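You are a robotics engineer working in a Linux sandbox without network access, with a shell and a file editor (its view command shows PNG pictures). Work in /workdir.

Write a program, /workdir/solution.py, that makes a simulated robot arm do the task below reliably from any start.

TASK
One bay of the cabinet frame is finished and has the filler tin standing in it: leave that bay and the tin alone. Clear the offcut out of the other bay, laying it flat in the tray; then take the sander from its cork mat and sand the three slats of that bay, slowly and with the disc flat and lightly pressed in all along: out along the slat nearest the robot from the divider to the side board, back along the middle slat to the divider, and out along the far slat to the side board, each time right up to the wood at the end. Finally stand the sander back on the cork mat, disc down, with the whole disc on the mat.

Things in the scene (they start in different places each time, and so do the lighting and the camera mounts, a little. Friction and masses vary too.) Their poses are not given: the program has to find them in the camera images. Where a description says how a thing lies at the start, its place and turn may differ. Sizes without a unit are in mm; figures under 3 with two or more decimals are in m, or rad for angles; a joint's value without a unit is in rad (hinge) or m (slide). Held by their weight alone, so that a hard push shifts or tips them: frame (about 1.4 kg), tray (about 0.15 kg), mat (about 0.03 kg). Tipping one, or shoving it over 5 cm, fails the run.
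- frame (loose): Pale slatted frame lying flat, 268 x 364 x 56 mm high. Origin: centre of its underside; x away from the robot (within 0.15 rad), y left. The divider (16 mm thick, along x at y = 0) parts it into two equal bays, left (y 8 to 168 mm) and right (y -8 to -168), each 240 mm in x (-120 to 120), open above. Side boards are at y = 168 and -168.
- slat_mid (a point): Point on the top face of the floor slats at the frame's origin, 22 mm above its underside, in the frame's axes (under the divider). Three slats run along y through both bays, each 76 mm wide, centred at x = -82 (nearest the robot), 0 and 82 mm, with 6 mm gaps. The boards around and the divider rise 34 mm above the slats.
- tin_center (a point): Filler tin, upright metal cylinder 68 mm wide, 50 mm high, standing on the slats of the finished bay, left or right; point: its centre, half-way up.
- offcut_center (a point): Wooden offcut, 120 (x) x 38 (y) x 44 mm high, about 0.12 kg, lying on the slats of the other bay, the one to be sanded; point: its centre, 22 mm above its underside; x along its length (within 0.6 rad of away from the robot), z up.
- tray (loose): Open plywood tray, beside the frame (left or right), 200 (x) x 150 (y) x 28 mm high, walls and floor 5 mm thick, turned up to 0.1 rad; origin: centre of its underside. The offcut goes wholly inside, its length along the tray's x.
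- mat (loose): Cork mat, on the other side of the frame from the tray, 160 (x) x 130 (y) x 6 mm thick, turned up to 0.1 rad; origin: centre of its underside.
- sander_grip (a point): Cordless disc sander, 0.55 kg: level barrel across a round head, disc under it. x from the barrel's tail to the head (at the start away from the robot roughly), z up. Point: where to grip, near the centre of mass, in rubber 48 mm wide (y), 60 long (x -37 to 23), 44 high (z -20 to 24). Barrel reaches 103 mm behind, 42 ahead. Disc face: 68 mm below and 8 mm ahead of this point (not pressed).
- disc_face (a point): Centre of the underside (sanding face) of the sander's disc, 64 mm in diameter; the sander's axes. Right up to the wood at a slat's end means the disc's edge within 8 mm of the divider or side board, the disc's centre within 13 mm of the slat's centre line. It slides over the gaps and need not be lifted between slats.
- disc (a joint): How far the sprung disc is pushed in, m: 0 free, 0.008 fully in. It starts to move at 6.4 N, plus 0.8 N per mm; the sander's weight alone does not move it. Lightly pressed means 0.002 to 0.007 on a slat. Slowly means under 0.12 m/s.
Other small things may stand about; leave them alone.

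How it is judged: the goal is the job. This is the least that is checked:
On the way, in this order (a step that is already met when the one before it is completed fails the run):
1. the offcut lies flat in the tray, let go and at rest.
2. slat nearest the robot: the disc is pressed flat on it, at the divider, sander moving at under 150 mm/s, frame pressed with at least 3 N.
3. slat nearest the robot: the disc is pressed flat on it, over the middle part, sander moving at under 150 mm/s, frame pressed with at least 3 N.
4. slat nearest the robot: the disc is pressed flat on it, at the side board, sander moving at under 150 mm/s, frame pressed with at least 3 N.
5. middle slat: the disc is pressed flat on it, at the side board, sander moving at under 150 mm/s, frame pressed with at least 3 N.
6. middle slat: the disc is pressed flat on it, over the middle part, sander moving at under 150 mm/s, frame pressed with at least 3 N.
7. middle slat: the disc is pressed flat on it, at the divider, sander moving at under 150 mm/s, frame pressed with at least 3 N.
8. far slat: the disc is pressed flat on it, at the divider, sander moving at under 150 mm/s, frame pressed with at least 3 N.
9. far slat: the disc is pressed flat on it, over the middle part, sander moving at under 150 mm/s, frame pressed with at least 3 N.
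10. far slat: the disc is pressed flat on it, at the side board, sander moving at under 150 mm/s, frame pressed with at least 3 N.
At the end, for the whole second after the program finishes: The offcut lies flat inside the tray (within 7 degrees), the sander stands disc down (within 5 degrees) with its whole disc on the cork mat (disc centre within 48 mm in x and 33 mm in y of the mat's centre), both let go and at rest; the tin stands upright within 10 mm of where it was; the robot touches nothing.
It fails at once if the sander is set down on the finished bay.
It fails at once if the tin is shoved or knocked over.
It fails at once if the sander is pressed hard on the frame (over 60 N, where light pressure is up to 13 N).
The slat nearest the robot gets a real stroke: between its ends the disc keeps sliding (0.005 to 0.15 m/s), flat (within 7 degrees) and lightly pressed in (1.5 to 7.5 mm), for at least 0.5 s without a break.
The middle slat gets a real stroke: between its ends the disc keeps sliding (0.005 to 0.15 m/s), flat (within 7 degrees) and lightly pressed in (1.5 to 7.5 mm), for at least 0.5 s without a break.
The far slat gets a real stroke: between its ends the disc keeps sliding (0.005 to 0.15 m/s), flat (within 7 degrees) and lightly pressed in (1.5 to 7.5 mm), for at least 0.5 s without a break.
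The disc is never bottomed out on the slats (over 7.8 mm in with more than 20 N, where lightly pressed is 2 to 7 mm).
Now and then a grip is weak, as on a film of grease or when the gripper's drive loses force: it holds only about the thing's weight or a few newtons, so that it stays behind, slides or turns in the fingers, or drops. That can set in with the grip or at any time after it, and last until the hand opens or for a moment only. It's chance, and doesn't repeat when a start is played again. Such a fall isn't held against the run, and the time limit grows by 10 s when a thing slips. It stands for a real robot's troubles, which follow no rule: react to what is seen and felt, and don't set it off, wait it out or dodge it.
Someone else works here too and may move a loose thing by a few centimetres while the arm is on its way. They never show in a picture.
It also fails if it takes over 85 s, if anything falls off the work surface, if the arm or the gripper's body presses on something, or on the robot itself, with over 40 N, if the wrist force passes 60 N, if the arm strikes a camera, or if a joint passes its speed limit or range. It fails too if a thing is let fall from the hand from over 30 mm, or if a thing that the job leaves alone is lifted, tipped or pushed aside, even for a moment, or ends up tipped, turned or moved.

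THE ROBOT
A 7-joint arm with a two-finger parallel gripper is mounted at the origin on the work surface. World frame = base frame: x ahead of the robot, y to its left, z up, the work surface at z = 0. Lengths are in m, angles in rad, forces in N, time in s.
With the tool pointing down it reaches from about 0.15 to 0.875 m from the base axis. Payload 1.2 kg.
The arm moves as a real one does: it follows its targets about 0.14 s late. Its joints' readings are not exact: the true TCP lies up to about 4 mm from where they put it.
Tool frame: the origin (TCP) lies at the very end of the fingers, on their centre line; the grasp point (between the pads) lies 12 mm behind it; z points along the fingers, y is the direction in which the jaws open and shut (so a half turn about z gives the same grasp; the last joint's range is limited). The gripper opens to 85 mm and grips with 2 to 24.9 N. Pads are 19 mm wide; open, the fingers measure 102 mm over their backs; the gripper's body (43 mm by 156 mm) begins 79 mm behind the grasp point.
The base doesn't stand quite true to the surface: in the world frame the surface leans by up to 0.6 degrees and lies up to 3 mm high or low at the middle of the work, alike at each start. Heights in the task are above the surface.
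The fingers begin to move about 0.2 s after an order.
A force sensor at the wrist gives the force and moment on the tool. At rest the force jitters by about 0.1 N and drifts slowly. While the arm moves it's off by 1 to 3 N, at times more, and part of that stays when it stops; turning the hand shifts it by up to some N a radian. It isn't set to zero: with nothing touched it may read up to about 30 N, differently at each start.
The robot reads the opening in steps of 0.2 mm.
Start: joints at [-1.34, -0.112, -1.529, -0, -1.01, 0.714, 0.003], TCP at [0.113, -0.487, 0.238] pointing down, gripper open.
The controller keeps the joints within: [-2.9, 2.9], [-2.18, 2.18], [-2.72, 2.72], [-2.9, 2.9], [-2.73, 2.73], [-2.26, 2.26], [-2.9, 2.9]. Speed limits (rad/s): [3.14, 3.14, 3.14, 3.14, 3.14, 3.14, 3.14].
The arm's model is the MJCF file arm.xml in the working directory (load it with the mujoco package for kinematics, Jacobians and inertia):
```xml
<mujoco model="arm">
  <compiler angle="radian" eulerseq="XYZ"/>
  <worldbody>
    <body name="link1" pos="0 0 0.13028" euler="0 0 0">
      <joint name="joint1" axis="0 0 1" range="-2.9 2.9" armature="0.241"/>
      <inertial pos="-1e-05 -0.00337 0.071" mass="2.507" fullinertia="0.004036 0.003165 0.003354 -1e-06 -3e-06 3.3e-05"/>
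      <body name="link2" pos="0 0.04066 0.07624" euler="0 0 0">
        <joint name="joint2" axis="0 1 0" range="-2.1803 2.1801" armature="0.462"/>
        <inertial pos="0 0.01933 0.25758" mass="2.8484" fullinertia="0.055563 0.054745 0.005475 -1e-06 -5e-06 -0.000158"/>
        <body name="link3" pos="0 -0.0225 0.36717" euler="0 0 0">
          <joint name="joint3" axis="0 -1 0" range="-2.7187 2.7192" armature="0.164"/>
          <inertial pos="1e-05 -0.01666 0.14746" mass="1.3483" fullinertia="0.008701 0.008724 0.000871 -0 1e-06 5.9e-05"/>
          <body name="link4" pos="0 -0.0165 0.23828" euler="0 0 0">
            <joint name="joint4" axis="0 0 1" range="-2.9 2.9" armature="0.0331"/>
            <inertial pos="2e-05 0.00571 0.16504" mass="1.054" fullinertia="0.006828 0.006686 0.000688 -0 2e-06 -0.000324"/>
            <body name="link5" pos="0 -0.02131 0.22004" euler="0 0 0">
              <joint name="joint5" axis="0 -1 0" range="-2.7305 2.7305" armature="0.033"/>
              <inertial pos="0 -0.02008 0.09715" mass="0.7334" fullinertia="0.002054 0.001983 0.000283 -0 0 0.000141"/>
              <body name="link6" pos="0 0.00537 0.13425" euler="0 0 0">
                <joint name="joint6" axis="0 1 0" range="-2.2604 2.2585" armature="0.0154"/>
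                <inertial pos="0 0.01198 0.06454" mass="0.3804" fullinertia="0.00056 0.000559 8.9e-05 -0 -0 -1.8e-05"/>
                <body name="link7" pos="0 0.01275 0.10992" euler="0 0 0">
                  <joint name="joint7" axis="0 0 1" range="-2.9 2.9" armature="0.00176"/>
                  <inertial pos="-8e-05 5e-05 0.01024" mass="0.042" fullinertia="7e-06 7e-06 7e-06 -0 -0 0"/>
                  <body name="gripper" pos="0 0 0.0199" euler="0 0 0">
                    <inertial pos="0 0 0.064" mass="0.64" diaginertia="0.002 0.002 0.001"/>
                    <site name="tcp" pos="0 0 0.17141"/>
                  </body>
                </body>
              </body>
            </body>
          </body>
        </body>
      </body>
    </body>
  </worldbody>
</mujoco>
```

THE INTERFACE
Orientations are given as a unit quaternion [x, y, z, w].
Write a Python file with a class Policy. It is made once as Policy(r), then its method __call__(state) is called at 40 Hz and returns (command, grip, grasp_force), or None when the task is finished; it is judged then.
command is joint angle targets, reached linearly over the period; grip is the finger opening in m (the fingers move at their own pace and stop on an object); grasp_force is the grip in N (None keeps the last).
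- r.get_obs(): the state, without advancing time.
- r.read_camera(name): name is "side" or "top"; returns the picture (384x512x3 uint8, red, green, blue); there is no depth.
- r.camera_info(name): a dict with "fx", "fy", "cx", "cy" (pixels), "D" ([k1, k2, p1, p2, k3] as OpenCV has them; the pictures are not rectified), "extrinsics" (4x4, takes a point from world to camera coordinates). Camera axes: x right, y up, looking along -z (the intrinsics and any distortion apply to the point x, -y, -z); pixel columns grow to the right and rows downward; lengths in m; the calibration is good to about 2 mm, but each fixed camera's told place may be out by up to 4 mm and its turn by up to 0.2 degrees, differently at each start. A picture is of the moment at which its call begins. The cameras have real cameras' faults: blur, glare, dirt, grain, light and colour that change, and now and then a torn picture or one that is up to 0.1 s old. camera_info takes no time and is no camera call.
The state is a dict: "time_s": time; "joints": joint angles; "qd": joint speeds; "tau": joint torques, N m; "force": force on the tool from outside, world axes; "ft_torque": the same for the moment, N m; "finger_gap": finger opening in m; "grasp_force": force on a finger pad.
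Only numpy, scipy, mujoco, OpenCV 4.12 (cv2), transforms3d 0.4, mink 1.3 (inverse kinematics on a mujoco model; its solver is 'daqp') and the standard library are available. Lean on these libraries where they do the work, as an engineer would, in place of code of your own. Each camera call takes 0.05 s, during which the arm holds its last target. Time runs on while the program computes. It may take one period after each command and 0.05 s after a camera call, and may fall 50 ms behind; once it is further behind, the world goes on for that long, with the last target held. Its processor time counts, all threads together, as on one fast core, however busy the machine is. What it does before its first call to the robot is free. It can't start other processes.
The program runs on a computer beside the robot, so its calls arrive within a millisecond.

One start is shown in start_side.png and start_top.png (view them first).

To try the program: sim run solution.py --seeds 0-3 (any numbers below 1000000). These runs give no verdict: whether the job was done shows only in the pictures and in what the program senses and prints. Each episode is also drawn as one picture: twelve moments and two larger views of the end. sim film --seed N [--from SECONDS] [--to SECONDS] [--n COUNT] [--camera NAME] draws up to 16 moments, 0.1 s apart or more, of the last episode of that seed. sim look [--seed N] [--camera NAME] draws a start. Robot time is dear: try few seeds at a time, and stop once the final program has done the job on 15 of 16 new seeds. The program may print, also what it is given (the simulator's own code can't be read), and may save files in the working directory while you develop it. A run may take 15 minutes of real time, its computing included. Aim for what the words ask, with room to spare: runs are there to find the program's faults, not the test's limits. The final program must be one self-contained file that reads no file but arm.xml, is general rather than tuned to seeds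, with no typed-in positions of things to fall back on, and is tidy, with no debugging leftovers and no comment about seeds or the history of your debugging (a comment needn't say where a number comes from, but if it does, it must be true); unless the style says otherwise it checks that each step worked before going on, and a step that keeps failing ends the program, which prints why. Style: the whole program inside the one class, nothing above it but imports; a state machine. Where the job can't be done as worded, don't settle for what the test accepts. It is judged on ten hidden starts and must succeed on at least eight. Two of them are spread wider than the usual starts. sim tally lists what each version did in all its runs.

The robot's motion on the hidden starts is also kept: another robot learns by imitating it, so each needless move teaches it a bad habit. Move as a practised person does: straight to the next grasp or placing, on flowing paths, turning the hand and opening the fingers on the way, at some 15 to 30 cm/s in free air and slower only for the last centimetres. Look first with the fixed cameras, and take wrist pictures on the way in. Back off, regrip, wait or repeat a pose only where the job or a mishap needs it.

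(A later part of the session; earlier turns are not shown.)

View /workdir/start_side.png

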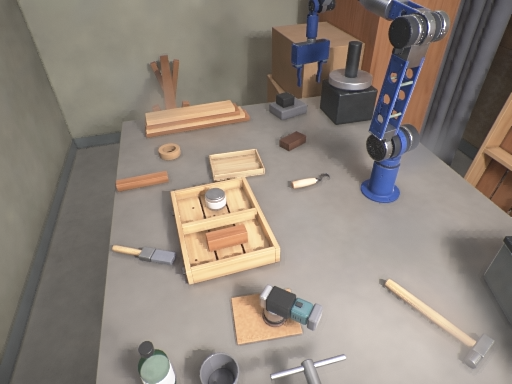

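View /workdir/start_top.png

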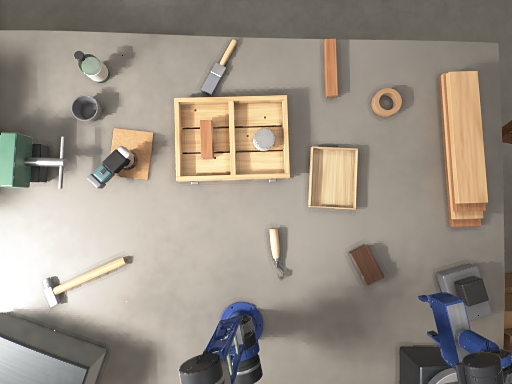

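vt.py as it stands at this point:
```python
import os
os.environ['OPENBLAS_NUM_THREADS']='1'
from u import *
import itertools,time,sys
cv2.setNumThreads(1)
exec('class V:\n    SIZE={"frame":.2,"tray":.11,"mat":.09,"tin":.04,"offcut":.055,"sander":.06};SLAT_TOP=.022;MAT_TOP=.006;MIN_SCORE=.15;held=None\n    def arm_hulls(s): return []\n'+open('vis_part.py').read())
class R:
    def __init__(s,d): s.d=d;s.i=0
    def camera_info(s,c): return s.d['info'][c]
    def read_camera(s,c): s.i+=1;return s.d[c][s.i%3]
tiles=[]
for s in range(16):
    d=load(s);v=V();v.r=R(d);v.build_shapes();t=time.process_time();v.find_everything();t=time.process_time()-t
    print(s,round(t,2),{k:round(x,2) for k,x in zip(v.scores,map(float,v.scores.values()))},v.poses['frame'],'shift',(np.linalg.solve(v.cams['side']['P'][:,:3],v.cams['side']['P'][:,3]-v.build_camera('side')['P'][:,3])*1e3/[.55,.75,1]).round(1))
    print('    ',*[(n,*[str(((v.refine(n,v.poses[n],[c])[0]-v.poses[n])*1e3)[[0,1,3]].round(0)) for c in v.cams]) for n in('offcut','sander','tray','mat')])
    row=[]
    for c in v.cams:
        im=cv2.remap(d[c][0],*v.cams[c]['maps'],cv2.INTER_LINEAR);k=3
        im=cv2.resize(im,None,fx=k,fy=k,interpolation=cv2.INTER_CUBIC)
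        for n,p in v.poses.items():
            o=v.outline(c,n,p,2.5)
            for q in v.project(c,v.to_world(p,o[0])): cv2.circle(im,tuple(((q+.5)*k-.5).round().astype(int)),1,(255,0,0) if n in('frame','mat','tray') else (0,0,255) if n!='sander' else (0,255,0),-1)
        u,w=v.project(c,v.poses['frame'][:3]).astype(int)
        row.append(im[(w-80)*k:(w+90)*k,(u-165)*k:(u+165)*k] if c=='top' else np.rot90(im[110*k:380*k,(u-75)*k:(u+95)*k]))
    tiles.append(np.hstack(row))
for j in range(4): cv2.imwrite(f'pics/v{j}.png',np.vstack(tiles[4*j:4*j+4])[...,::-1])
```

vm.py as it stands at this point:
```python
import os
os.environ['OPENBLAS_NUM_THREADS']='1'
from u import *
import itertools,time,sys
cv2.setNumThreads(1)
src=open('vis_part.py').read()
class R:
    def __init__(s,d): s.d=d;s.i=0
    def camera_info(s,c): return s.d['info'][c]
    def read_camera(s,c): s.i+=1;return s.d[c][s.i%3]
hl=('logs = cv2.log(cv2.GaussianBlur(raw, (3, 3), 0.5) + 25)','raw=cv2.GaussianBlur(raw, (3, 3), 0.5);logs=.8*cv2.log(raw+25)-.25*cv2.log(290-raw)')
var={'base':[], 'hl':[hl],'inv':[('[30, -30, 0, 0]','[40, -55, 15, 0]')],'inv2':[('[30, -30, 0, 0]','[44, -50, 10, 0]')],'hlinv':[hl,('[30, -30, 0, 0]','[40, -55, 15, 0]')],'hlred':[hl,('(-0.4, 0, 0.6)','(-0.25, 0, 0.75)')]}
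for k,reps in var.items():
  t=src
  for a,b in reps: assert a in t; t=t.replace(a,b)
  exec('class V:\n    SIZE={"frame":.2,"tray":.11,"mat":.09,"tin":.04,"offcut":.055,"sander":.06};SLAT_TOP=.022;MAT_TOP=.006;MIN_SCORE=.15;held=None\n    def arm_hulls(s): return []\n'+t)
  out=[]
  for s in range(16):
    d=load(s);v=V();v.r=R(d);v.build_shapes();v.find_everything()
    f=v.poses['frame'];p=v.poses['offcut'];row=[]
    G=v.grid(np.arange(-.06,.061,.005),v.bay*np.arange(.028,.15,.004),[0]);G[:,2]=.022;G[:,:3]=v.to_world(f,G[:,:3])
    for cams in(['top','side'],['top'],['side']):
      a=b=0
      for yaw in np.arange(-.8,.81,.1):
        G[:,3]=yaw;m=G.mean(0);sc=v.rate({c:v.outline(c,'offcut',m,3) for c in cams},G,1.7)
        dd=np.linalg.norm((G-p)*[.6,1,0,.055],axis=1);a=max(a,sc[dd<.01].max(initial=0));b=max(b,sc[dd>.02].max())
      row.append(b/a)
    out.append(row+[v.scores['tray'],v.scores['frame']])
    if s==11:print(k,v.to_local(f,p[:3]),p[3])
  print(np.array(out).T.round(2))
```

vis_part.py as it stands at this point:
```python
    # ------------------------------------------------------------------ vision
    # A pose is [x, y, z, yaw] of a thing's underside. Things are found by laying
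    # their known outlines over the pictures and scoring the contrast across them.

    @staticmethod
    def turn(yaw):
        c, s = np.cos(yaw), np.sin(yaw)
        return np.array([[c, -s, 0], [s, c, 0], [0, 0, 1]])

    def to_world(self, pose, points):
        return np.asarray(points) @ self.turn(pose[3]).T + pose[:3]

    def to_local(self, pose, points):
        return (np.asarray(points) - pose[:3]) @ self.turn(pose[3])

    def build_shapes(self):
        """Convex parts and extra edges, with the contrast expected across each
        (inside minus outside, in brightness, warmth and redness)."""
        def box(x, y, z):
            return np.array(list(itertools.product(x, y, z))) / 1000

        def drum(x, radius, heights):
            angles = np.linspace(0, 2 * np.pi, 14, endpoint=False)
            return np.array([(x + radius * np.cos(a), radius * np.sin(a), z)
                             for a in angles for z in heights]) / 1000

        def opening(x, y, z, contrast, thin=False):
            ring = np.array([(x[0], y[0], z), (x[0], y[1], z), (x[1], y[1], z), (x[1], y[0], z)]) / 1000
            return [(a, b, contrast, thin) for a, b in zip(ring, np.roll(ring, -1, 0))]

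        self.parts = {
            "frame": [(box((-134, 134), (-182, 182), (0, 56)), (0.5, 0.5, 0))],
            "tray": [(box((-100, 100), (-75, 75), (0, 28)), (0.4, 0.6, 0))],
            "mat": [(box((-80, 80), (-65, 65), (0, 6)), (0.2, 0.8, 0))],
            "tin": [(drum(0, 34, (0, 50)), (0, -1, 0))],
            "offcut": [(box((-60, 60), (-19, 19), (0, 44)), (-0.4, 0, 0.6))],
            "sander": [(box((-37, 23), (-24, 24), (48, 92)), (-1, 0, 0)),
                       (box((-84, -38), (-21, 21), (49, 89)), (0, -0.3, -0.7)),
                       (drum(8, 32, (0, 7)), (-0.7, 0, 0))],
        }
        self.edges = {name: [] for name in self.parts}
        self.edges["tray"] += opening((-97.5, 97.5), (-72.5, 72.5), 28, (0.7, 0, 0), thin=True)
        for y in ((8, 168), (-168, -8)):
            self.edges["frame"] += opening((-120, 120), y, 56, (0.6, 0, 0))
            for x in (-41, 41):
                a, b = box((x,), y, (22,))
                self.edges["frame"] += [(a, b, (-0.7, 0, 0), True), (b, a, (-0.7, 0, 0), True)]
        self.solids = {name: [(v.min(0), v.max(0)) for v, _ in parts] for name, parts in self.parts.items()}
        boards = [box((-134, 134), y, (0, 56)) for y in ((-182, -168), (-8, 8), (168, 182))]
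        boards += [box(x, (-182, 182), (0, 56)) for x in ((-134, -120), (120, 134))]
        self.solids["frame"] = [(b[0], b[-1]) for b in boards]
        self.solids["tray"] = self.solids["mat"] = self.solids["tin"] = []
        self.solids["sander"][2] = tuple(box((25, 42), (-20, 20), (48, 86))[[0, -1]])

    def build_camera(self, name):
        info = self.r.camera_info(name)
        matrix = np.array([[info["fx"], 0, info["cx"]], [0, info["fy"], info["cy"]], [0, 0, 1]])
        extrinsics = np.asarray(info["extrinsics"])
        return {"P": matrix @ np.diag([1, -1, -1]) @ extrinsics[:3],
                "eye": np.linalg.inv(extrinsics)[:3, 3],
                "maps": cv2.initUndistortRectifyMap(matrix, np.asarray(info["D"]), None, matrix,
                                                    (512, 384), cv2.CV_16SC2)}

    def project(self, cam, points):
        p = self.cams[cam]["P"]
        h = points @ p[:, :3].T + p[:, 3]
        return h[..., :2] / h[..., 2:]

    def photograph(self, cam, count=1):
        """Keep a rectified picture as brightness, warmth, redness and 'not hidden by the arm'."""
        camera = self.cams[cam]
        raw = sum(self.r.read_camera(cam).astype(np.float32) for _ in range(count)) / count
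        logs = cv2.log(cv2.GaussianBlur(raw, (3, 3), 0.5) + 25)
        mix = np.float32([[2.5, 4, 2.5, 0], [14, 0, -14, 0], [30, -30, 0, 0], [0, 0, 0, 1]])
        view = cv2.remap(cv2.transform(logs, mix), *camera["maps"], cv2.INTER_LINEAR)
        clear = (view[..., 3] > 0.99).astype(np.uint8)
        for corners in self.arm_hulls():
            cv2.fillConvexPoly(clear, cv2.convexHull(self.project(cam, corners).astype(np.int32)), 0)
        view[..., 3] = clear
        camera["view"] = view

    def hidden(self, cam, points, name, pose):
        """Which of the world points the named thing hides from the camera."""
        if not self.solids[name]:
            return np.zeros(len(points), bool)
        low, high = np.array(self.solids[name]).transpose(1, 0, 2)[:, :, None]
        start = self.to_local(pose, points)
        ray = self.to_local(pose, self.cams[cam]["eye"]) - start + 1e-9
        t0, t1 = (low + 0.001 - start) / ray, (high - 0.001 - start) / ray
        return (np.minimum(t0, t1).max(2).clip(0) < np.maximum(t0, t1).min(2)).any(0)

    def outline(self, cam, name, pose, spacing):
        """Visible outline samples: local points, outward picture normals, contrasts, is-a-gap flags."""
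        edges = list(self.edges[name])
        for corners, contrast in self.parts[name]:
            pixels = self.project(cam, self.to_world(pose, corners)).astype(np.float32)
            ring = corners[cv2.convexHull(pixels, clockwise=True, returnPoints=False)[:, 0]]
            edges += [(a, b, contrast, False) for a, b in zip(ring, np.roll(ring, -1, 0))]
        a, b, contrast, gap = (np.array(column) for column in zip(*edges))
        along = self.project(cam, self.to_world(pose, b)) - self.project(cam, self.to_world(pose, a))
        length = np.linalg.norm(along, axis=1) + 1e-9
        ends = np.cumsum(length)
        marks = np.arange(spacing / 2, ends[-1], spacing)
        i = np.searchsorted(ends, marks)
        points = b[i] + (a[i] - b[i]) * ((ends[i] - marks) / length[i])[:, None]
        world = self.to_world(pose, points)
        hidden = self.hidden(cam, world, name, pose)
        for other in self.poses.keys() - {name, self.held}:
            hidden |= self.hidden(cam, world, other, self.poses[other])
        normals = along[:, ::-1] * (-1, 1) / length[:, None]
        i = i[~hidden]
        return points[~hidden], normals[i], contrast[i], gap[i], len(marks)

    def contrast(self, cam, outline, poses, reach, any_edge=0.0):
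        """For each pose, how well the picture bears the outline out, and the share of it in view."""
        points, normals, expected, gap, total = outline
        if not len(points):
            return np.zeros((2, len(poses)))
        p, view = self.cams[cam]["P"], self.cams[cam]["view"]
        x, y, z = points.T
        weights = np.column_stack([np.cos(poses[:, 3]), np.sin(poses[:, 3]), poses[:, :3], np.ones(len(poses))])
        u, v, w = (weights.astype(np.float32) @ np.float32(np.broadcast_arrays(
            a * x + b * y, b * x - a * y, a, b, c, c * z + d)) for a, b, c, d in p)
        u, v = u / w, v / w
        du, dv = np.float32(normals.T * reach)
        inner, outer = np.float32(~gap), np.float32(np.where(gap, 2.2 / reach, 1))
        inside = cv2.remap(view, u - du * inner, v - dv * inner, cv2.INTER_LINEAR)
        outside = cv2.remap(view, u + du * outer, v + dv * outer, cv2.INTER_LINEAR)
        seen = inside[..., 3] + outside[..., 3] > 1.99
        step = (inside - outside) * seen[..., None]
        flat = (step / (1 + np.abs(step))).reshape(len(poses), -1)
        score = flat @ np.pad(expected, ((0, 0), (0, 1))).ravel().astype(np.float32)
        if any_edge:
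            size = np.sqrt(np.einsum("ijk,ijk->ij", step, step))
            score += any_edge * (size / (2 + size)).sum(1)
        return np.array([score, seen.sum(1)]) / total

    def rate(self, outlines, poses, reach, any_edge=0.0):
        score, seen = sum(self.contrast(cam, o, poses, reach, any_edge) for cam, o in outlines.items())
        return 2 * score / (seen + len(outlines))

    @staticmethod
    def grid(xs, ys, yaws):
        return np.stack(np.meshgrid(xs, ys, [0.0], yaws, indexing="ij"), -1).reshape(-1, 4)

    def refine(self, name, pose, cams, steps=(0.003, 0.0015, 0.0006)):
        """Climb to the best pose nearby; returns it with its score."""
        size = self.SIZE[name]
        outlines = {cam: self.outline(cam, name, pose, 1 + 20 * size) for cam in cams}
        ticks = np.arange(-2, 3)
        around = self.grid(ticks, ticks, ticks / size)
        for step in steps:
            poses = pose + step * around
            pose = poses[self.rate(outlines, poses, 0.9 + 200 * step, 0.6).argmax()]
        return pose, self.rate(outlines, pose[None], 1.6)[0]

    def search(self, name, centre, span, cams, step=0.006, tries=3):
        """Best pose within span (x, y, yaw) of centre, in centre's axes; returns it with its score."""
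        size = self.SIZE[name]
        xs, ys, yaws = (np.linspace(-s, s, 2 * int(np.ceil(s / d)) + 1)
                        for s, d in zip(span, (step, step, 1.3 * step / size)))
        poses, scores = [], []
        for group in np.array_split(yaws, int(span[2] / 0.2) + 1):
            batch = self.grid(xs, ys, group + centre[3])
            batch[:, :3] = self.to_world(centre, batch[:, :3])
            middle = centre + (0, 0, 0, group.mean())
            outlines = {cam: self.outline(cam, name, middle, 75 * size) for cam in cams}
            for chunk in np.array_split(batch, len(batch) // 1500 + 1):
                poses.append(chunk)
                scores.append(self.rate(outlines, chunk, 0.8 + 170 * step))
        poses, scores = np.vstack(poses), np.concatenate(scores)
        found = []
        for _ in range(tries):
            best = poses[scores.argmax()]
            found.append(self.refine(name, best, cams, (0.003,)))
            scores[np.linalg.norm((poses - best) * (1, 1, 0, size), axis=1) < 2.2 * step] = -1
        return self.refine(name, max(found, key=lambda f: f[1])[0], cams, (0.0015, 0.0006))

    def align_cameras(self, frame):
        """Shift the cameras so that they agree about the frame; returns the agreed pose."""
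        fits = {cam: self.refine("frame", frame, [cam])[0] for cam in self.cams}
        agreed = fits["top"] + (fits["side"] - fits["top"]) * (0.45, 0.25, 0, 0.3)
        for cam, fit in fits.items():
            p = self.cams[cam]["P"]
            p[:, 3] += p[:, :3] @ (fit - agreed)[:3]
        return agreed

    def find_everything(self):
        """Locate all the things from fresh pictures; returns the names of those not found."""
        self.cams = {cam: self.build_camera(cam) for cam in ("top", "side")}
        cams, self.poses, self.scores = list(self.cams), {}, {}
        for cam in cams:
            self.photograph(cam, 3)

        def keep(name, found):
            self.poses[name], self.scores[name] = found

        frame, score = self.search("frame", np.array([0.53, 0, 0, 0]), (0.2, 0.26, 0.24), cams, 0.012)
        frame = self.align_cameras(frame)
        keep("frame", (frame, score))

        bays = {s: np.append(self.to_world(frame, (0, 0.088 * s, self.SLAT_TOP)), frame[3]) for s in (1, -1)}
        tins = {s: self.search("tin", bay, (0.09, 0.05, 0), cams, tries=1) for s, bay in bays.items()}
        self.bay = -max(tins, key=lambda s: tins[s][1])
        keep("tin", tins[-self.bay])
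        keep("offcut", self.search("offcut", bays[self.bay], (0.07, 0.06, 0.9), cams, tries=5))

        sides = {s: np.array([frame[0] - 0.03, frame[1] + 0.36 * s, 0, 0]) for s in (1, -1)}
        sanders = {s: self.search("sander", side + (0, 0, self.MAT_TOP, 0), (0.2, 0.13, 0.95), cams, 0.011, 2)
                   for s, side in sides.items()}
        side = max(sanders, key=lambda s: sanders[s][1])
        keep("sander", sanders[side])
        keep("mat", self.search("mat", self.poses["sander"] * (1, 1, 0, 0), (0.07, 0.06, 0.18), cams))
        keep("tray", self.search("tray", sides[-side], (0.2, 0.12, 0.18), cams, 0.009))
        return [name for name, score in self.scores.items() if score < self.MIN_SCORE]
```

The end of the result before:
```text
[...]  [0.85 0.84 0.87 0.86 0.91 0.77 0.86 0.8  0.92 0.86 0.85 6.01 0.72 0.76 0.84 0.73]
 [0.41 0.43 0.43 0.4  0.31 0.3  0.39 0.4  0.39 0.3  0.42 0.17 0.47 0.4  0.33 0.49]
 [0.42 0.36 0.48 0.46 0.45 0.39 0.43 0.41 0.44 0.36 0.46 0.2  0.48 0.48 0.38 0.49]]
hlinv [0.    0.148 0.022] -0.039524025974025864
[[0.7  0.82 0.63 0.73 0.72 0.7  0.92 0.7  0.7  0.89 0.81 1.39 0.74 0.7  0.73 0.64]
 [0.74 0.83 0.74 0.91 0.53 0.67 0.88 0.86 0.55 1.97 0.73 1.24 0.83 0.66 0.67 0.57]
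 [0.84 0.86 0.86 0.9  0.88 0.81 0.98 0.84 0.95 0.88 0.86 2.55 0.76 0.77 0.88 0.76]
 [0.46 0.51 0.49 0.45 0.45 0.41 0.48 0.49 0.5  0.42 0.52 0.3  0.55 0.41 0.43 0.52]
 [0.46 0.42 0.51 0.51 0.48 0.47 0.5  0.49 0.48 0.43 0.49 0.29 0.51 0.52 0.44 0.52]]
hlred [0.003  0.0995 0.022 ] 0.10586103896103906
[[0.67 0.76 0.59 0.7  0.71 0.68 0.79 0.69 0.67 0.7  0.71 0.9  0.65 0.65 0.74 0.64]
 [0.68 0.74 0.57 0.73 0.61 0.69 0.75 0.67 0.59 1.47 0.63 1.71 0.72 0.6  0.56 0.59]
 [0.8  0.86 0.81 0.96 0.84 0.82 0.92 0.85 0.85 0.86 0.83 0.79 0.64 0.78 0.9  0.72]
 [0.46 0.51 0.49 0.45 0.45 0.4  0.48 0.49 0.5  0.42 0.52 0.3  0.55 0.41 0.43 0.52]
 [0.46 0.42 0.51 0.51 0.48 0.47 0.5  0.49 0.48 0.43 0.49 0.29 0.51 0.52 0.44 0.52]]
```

```bash
cd /workdir; python - <<'E'
s=open('vis_part.py').read()
s=s.replace('logs = cv2.log(cv2.GaussianBlur(raw, (3, 3), 0.5) + 25)','raw = cv2.GaussianBlur(raw, (3, 3), 0.5)\n        logs = 0.8 * cv2.log(raw + 25) - 0.25 * cv2.log(290 - raw)')
s=s.replace('(-0.4, 0, 0.6)','(-0.25, 0, 0.75)')
s=s.replace('''        for _ in range(tries):
            best = poses[scores.argmax()]
            found.append(self.refine(name, best, cams, (0.003,)))
''','''        for _ in range(tries):
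            best = poses[scores.argmax()]
            pose, score = self.refine(name, best, cams, (0.003,))
            found.append((pose, score + self.plausibility(name, pose[None], cams)[0]))
''')
s=s.replace('''        found = []
''','''        leaders = np.argsort(-scores)[:500]
        poses = poses[leaders]
        scores = scores[leaders] + self.plausibility(name, poses, cams)
        found = []
''').replace("] = -1\n","] = -np.inf\n")
s=s.replace('''    @staticmethod
    def grid(''','''    def sample(self, cam, points):
        pixels = self.project(cam, points).astype(np.float32)
        return cv2.remap(self.cams[cam]["view"], pixels, None, cv2.INTER_LINEAR)

    def plausibility(self, name, poses, cams):
        """Tells the offcut from shadows: it is redder all over than the finished bay, and not inside a board."""
        if name != "offcut":
            return np.zeros(len(poses))

        def placed(xs, ys, z):
            x, y = self.grid(xs, ys, [0])[:, :2].T
            c, s = np.cos(poses[:, 3:]), np.sin(poses[:, 3:])
            return np.stack([c * x - s * y, s * x + c * y, np.full((len(poses), len(x)), z)], -1) + poses[:, None, :3]

        frame, bonus = self.poses["frame"], 0
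        floor = self.grid(np.linspace(-0.11, 0.11, 21), -self.bay * np.linspace(0.015, 0.16, 15), [0])[:, :3]
        floor = self.to_world(frame, floor + (0, 0, 0.045))
        top_face = placed(np.linspace(-0.052, 0.052, 9), (-0.011, 0, 0.011), 0.04)
        for cam in cams:
            usual = self.sample(cam, floor[None])[0]
            usual = usual[usual[:, 3] > 0.99, 2]
            if len(usual) > 40:
                face = self.sample(cam, top_face)
                bonus += 0.3 * (np.tanh(face[..., 2] - np.quantile(usual, 0.75)) * face[..., 3]).mean(1) / len(cams)
        x, y, z = np.abs(self.to_local(frame, placed((-0.06, 0.06), (-0.019, 0.019), 0))).T
        in_board = (z < 0.03) & (x < 0.134) & (y < 0.182) & ((x > 0.121) | (y > 0.169) | (y < 0.007))
        return bonus - 0.1 * in_board.any(0)

    @staticmethod
    def grid(''')
open('vis_part.py','w').write(s)
s=open('vm.py').read()
s=s.replace("for k,reps in var.items():","var={'base':[],'q6':[('usual, 0.75','usual, 0.6')],'q9':[('usual, 0.75','usual, 0.9')]}\nfor k,reps in var.items():").replace("G,1.7)","G,1.7)+v.plausibility('offcut',G,cams)").replace("b/a","a-b")
open('vm.py','w').write(s)
E
python vm.py; python vt.py | grep -v '^  ' 
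```

View /workdir/pics/v1.png

```text
base [0.0597 0.1491 0.022 ] -0.11855454545454533
[[ 0.25  0.21  0.28  0.21  0.18  0.29  0.17  0.27  0.22  0.16  0.18  0.    0.3   0.24  0.19  0.27]
 [ 0.26  0.24  0.31  0.25  0.32  0.29  0.26  0.28  0.23 -0.15  0.21  0.16  0.32  0.31  0.27  0.32]
 [ 0.12  0.11  0.14  0.02  0.07  0.16  0.05  0.11  0.1   0.08  0.11 -0.74  0.22  0.14  0.08  0.2 ]
 [ 0.46  0.51  0.49  0.45  0.45  0.4   0.48  0.49  0.5   0.42  0.52  0.3   0.55  0.41  0.43  0.52]
 [ 0.46  0.42  0.51  0.51  0.48  0.47  0.5   0.49  0.48  0.43  0.49  0.29  0.51  0.52  0.44  0.52]]
q6 [-0.0589  0.1476  0.022 ] -0.11309999999999988
[[ 0.23  0.21  0.27  0.21  0.19  0.28  0.16  0.25  0.21  0.16  0.18 -0.11  0.29  0.23  0.18  0.26]
 [ 0.22  0.22  0.3   0.25  0.26  0.28  0.24  0.25  0.22 -0.17  0.2   0.06  0.29  0.28  0.27  0.3 ]
 [ 0.12  0.11  0.13  0.03  0.08  0.15  0.05  0.1   0.09  0.08  0.11 -0.74  0.22  0.13  0.08  0.2 ]
 [ 0.46  0.51  0.49  0.45  0.45  0.4   0.48  0.49  0.5   0.42  0.52  0.3   0.55  0.41  0.43  0.52]
 [ 0.46  0.42  0.51  0.51  0.48  0.47  0.5   0.49  0.48  0.43  0.49  0.29  0.51  0.52  0.44  0.52]]
q9 [0.003  0.0995 0.022 ] 0.10586103896103906
[[ 0.28  0.22  0.29  0.18  0.17  0.31  0.19  0.27  0.23  0.18  0.18  0.09  0.32  0.25  0.2   0.28]
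 [ 0.28  0.26  0.34  0.24  0.33  0.3   0.29  0.29  0.25 -0.19  0.22 -0.38  0.35  0.33  0.29  0.34]
 [ 0.12  0.12  0.15 -0.    0.06  0.17  0.05  0.11  0.1   0.08  0.11  0.15  0.22  0.14  0.08  0.2 ]
 [ 0.46  0.51  0.49  0.45  0.45  0.4   0.48  0.49  0.5   0.42  0.52  0.3   0.55  0.41  0.43  0.52]
 [ 0.46  0.42  0.51  0.51  0.48  0.47  0.5   0.49  0.48  0.43  0.49  0.29  0.51  0.52  0.44  0.52]]
0 0.38 {'frame': 0.46, 'tin': 0.79, 'offcut': 0.59, 'sander': 0.51, 'mat': 0.57, 'tray': 0.46} [ 0.5009  0.0811  0.     -0.1176] shift [-5.1 -0.6  0. ]
1 0.31 {'frame': 0.42, 'tin': 0.77, 'offcut': 0.73, 'sander': 0.62, 'mat': 0.61, 'tray': 0.51} [ 0.6149 -0.0569  0.      0.1095] shift [ 2.4 -9.3  0. ]
2 0.33 {'frame': 0.51, 'tin': 0.82, 'offcut': 0.63, 'sander': 0.6, 'mat': 0.56, 'tray': 0.49} [ 0.5462  0.0867  0.     -0.0966] shift [1.8 3.9 0. ]
3 0.34 {'frame': 0.51, 'tin': 0.84, 'offcut': 0.55, 'sander': 0.64, 'mat': 0.61, 'tray': 0.45} [ 0.5297 -0.0996  0.      0.0166] shift [-2.1 -2.1  0. ]
4 0.34 {'frame': 0.48, 'tin': 0.82, 'offcut': 0.47, 'sander': 0.62, 'mat': 0.63, 'tray': 0.45} [ 0.5435 -0.0895  0.     -0.0802] shift [5.1 0.9 0. ]
5 0.32 {'frame': 0.47, 'tin': 0.77, 'offcut': 0.65, 'sander': 0.6, 'mat': 0.58, 'tray': 0.4} [0.5586 0.1088 0.     0.0009] shift [ 1.2 -2.4  0. ]
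6 0.34 {'frame': 0.5, 'tin': 0.74, 'offcut': 0.63, 'sander': 0.58, 'mat': 0.64, 'tray': 0.48} [ 0.4927  0.0574  0.     -0.0279] shift [ 1.5  1.5 -0. ]
7 0.34 {'frame': 0.49, 'tin': 0.83, 'offcut': 0.59, 'sander': 0.57, 'mat': 0.6, 'tray': 0.49} [ 0.4629  0.0297  0.     -0.0636] shift [3.  0.9 0. ]
8 0.33 {'frame': 0.48, 'tin': 0.81, 'offcut': 0.53, 'sander': 0.62, 'mat': 0.64, 'tray': 0.5} [ 0.533  -0.031   0.      0.0675] shift [-3.3 -6.6 -0. ]
9 0.32 {'frame': 0.43, 'tin': 0.78, 'offcut': 0.49, 'sander': 0.57, 'mat': 0.6, 'tray': 0.42} [0.5221 0.0472 0.     0.0624] shift [-1.5  3.3 -0. ]
10 0.33 {'frame': 0.49, 'tin': 0.82, 'offcut': 0.58, 'sander': 0.61, 'mat': 0.63, 'tray': 0.52} [ 0.5113 -0.1125  0.     -0.0187] shift [-0.6  3.6 -0. ]
11 0.32 {'frame': 0.29, 'tin': 0.74, 'offcut': 0.44, 'sander': 0.59, 'mat': 0.57, 'tray': 0.3} [ 0.5255  0.0449  0.     -0.1131] shift [ 8.1 -3.6  0. ]
12 0.35 {'frame': 0.51, 'tin': 0.81, 'offcut': 0.61, 'sander': 0.6, 'mat': 0.68, 'tray': 0.55} [ 0.4967  0.1195  0.     -0.0779] shift [ 1.2 -3.3  0. ]
13 0.34 {'frame': 0.52, 'tin': 0.82, 'offcut': 0.54, 'sander': 0.59, 'mat': 0.7, 'tray': 0.41} [ 0.4746  0.0182  0.     -0.058 ] shift [-5.1 -4.8 -0. ]
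14 0.34 {'frame': 0.44, 'tin': 0.79, 'offcut': 0.66, 'sander': 0.63, 'mat': 0.65, 'tray': 0.43} [0.5773 0.037  0.     0.0885] shift [ 3.9 -6.   0. ]
15 0.3 {'frame': 0.52, 'tin': 0.79, 'offcut': 0.65, 'sander': 0.59, 'mat': 0.61, 'tray': 0.52} [ 0.4491  0.0834  0.     -0.1095] shift [-1.5 -2.1  0. ]
```

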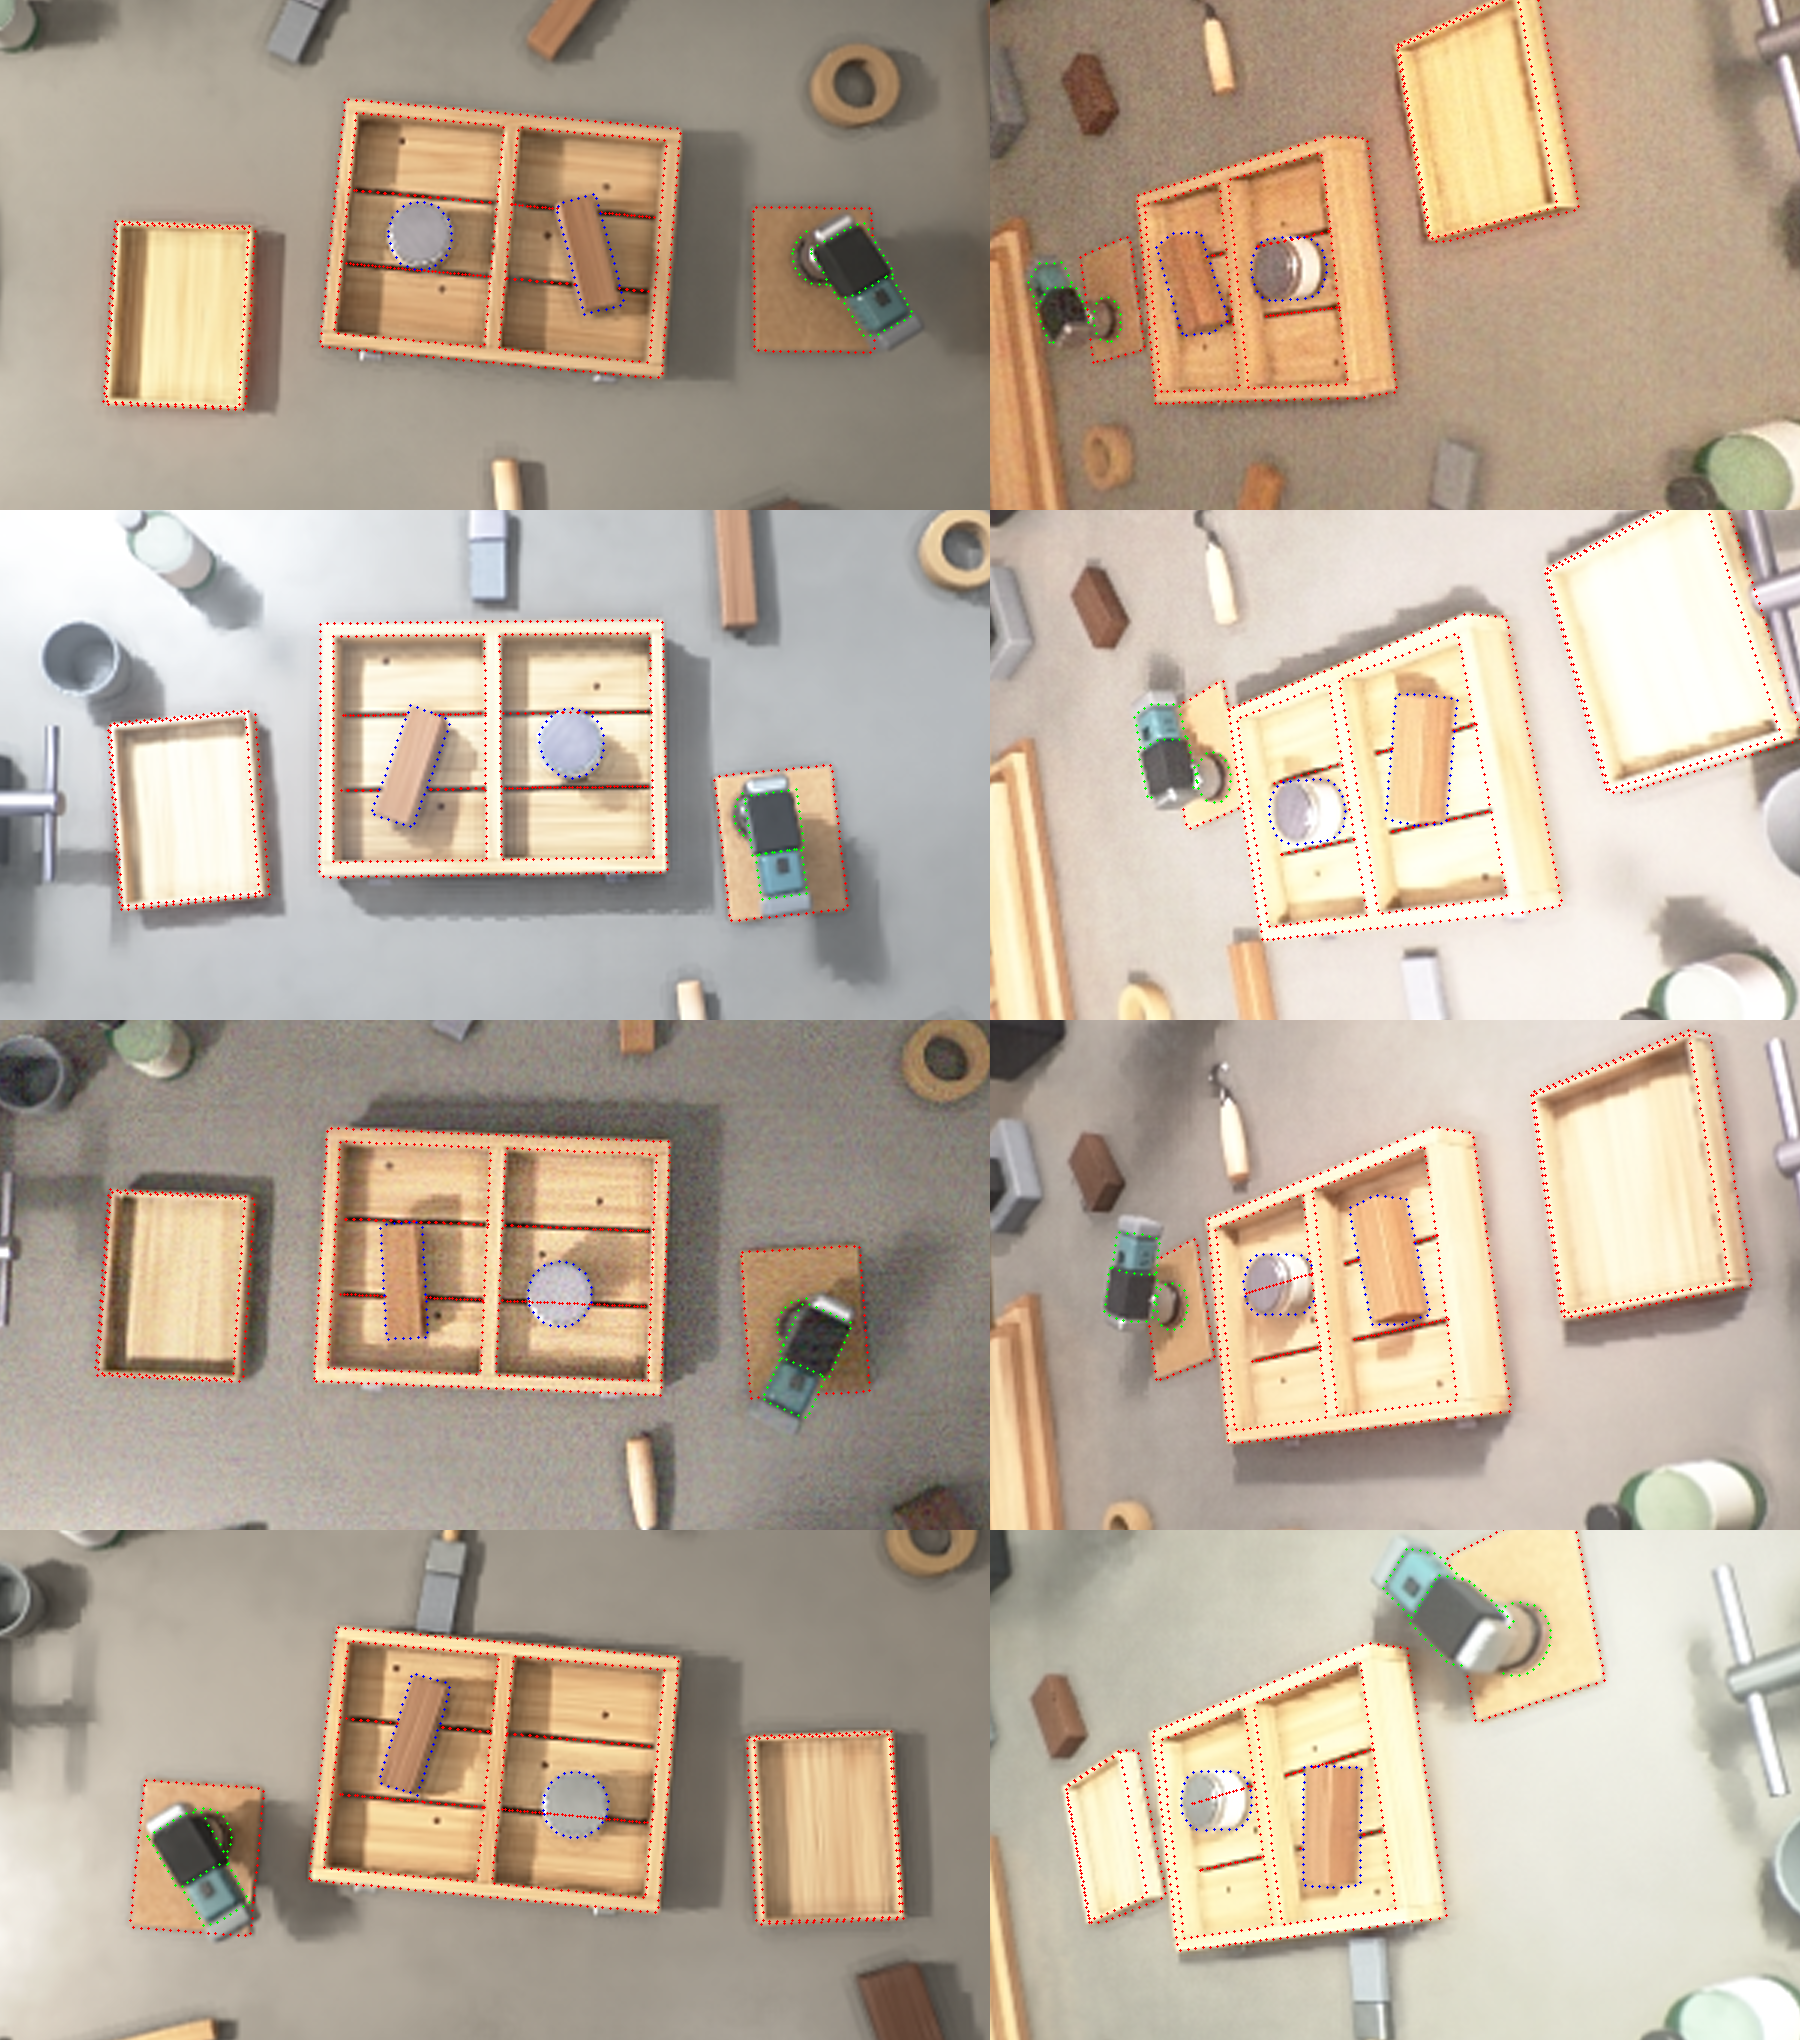

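```bash
cd /workdir; python - <<'E'
s=open('vis_part.py').read()
s=s.replace('0.3 * (np.tanh(face[..., 2] - np.quantile(usual, 0.75))','0.4 * (np.tanh(face[..., 2] - np.quantile(usual, 0.88))')
s=s.replace("((x > 0.121) | (y > 0.169) | (y < 0.007))","((x > 0.118) | (y > 0.165) | (y < 0.011))").replace("0.1 * in_board.any(0)","0.05 * in_board.sum(0)")
open('vis_part.py','w').write(s)
E
cat > head_part.py <<'E'
import itertools

import cv2
import mink
import mujoco
import numpy as np


class Policy:
    PERIOD = 0.025
    SPEED = 0.28
    TURN_SPEED = 1.3
    RAMP = 0.45
    SLAT_TOP = 0.022
    MAT_TOP = 0.006
    MIN_SCORE = 0.15
    SIZE = {"frame": 0.2, "tray": 0.11, "mat": 0.09, "tin": 0.04, "offcut": 0.055, "sander": 0.06}

    def __init__(self, r):
        cv2.setNumThreads(1)
        self.r = r
        self.build_shapes()
        self.model = mujoco.MjModel.from_xml_path("arm.xml")
        self.sensed = mujoco.MjData(self.model)
        self.ik = mink.Configuration(self.model)
        self.tool_task = mink.FrameTask("tcp", "site", position_cost=1.0, orientation_cost=0.5)
        self.posture_task = mink.PostureTask(self.model, cost=[0, 0, 0, 0.01, 0, 0.01, 0], gain=0.05)
        self.sense(r.get_obs())
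        self.ik.update(self.obs["joints"])
        self.posture_task.set_target(self.obs["joints"])
        self.goal, self.moves, self.clock = self.tcp.copy(), [], 0.0
        self.opening, self.held = 0.085, None
        self.machine = self.run()

    def __call__(self, state):
        self.sense(state)
        if next(self.machine, "finished") == "finished":
            return None
        self.clock += self.PERIOD
        return self.joint_targets(self.target()), self.opening, 24.9

E
cat > mot_part.py <<'E'
    # ------------------------------------------------------------------ motion
    # The hand always points down; its pose is [x, y, z, yaw]. Its path is a sum of
    # straight moves with smooth ramps, which overlap and so round off the corners.

    def sense(self, state):
        self.obs = state
        self.sensed.qpos[:] = state["joints"]
        mujoco.mj_kinematics(self.model, self.sensed)
        axes = self.sensed.site("tcp").xmat.reshape(3, 3)
        self.tcp = np.append(self.sensed.site("tcp").xpos, np.arctan2(-axes[0, 1], axes[1, 1]))
        self.force = np.asarray(state["force"])

    def joint_targets(self, pose):
        rotation = mink.SO3.from_matrix(self.turn(pose[3]) @ np.diag([-1.0, 1, -1]))
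        self.tool_task.set_target(mink.SE3.from_rotation_and_translation(rotation, pose[:3]))
        for _ in range(2):
            velocity = mink.solve_ik(self.ik, [self.tool_task, self.posture_task], 1.0, "daqp", 1e-6)
            self.ik.integrate_inplace(velocity, 1.0)
        return self.ik.q

    def target(self):
        """The commanded pose now: the goal less what is left of the moves under way."""
        def covered(t, ramp):
            return t - ramp / 2 if t > ramp else max(t - ramp / np.pi * np.sin(np.pi * t / ramp), 0) / 2

        self.moves = [m for m in self.moves if self.clock < sum(m[:3])]
        pose = self.goal.copy()
        for start, duration, ramp, delta in self.moves:
            t = self.clock - start
            pose -= delta * (1 - (covered(t, ramp) - covered(t - duration, ramp)) / duration)
        return pose

    def move(self, pose, speed=SPEED, ramp=RAMP):
        """Queue a straight move, which speeds up while the one before it slows down."""
        delta = pose - self.goal
        duration = max(np.linalg.norm(delta[:3]) / speed, abs(delta[3]) / self.TURN_SPEED, 0.05)
        start = max([self.clock] + [s + d + max(r - ramp, 0) / 2 for s, d, r, _ in self.moves])
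        self.moves.append((start, duration, ramp, delta))
        self.goal = self.goal + delta

    def travel(self, pose, height):
        """Queue an arc: up to the height, across while turning, and down to the pose."""
        if self.goal[2] < height - 0.002:
            self.move(np.array([*self.goal[:2], height, self.goal[3]]), 0.22)
        self.move(np.array([*pose[:2], height, pose[3]]))
        self.move(pose, 0.16)

    def time_left(self):
        return max([sum(m[:3]) - self.clock for m in self.moves], default=0.0)

    def wait(self, seconds):
        until = self.clock + seconds
        while self.clock < until:
            yield

    def arm_hulls(self):
        """Convex point sets that cover the arm and the hand."""
        cube = np.array(list(itertools.product((-1, 1), repeat=3)))
        ball = np.vstack([cube / np.sqrt(3), np.eye(3), -np.eye(3)])
        joints = self.sensed.xpos[2:]
        hulls = [np.vstack([a + radius * ball, b + radius * ball])
                 for a, b, radius in zip(joints, joints[1:], (0.1, 0.08, 0.07, 0.06, 0.05, 0.04))]
        hulls.append(self.to_world(self.tcp, cube * (0.028, 0.085, 0.045) + (0, 0, 0.13)))
        for side in (1, -1):
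            finger = (0, side * (self.obs["finger_gap"] / 2 + 0.006), 0.045)
            hulls.append(self.to_world(self.tcp, cube * (0.014, 0.01, 0.049) + finger))
        return hulls

E
cat > st_proto.py <<'E'
    def run(self):
        print(self.find_everything(),self.poses)
        P=self.poses;up=lambda z:np.array([0,0,z,0])
        self.state='offcut';self.opening=.066
        self.travel(P['offcut']+up(.014),.12)
        yield from self.wait(self.time_left()-.6)
        for c in self.cams: self.photograph(c)
        yield from self.wait(self.time_left());self.opening=0
        yield from self.wait(1.)
        self.state='carry'
        self.travel(P['tray']+up(.005+.014+.008),.115);self.move(self.goal-up(.016),.012)
        yield from self.wait(self.time_left()-1.3);f=self.force[2]
        while self.moves and self.force[2]-f<3: yield
        self.goal=self.target()+up(.0015);self.moves=[];self.opening=.085
        yield from self.wait(.7)
        self.state='sander'
        self.travel(P['sander']+up(.055),.135)
        yield from self.wait(self.time_left()-.7)
        for c in self.cams: self.photograph(c)
        yield from self.wait(self.time_left());self.opening=0
        yield from self.wait(1.)
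        for c in self.cams: self.photograph(c)
        F=P['frame'];pt=lambda x,y,z:np.append(self.to_world(F,(x-.008,y*self.bay,z)),F[3])
        self.state='bring'
        self.travel(pt(-.078,.055,.087),.155)
        yield from self.wait(self.time_left()+.5);f=self.force.copy()
        self.state='press'
        self.move(self.goal-up(.025),.006,.2)
        while self.moves and self.force[2]-f[2]<9.5: yield
        self.goal=self.target();self.moves=[];z=self.goal[2]
        yield from self.wait(.5)
        for c in self.cams: self.photograph(c)
        self.state='touch'
        self.move(pt(-.078,.03,z),.012,.2)
        while self.moves and abs(self.force[1]-f[1])<8: yield
        self.goal=self.target();self.moves=[]
        for x,y in((-.078,.12),(0,.12),(0,.05),(.078,.05),(.078,.12)):
            self.state='s%g%g'%(x,y)
            self.move(pt(x,y,z),.06,.3);yield from self.wait(self.time_left()+.3)
        for c in self.cams: self.photograph(c)
        self.state='back'
        self.move(self.goal+up(.012),.01,.2);yield from self.wait(self.time_left()+.3)
        self.travel(P['mat']+up(.006+.055+.008),.155);self.move(self.goal-up(.016),.012)
        yield from self.wait(self.time_left()-1.3);f=self.force[2]
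        while self.moves and self.force[2]-f<4: yield
        self.goal=self.target();self.moves=[];self.opening=.085
        yield from self.wait(.7)
        self.move(self.goal+up(.07));yield from self.wait(self.time_left())

E
cat > dev_tail.py <<'E'

import pickle as _pk, time as _t
_Base=Policy
class _R:
    def __init__(s,r,p): s.r=r;s.p=p;s.pics=[]
    def get_obs(s): return s.r.get_obs()
    def camera_info(s,c): return s.r.camera_info(c)
    def read_camera(s,c):
        im=s.r.read_camera(c);s.pics.append((s.p.obs,c,im,getattr(s.p,'state',''),{k:v.copy() for k,v in getattr(s.p,'poses',{}).items()}));return im
class Policy(_Base):
    def __init__(s,r):
        np.set_printoptions(precision=4,suppress=True,linewidth=200)
        s.log=[];s.notes=[];_Base.__init__(s,_R(r,s))
    def dbg(s,*a): s.notes.append((round(s.obs['time_s'],2),)+a)
    def dump(s):
        _pk.dump(dict(log=s.log,notes=s.notes,pics=s.r.pics,info={c:s.r.camera_info(c) for c in s.cams},P={c:s.cams[c]['P'] for c in s.cams},poses=s.poses,bay=s.bay),open(s.fn,'wb'))
    def __call__(s,st):
        if not s.log: s.fn='data/r_%d.pkl'%(abs(st['force'][0])*1e7);print('FILE',s.fn)
        t=_t.process_time();o=_Base.__call__(s,st);t=_t.process_time()-t
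        s.log.append(dict(st,tcp=s.tcp,cmd=s.target(),q=s.ik.q,state=getattr(s,'state',''),cpu=t,tare=getattr(s,'tare',np.zeros(3)).copy(),op=s.opening))
        if o is None or len(s.log)%40==0: s.dump()
        return o
E
cat > go.sh <<'E'
#!/bin/bash
# go.sh seeds : run the logging build
sim run dev.py --seeds $1 > run.log; grep -v FILE run.log
awk '/^seed/{s=$2; sub(":","",s)} /FILE/{print "mv "$2" data/run"s".pkl"}' run.log | sh
E
chmod +x go.sh; cat head_part.py st_proto.py mot_part.py vis_part.py dev_tail.py > dev.py; ./go.sh 0-1; python -c "import matplotlib"
```

```text
seed 0: ran (40.13 s, 0.76 s of it while the program computed)
  peaks (forces smoothed over 0.04 s; joint_speed as a share of its limit): {'wrist_N': 8.36, 'joint_speed': 0.32}
  printed:
    [] {'frame': array([ 0.5009,  0.0811,  0.    , -0.1176]), 'tin': array([ 0.4572,  0.0003,  0.022 , -0.0126]), 'offcut': array([ 0.5154,  0.1642,  0.022 , -0.5033]), 'sander': array([0.4348, 0.442 , 0.006 , 0.49  ]), 'mat': array([ 0.4495,  0.4384,  0.    , -0.11  ]), 'tray': array([ 0.4217, -0.2245,  0.    ,  0.0409])}
seed 1: ran (39.91 s, 0.66 s of it while the program computed)
  peaks (forces smoothed over 0.04 s; joint_speed as a share of its limit): {'wrist_N': 10.46, 'joint_speed': 0.29}
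  printed:
    [] {'frame': array([ 0.6149, -0.0569,  0.    ,  0.1095]), 'tin': array([ 0.5973,  0.0305,  0.022 , -0.0405]), 'offcut': array([ 0.6057, -0.1469,  0.022 ,  0.323 ]), 'sander': array([ 0.5383,  0.245 ,  0.006 , -0.3525]), 'mat': array([0.5207, 0.2504, 0.    , 0.0067]), 'tray': array([ 0.5451, -0.4279,  0.    , -0.0191])}
seed 0 drawn, picture: /workdir/pics/film_18_0.png
seed 1 drawn, picture: /workdir/pics/film_18_1.png
2 run
Traceback (most recent call last):
  File "<string>", line 1, in <module>
    import matplotlib
ModuleNotFoundError: No module named 'matplotlib'
```

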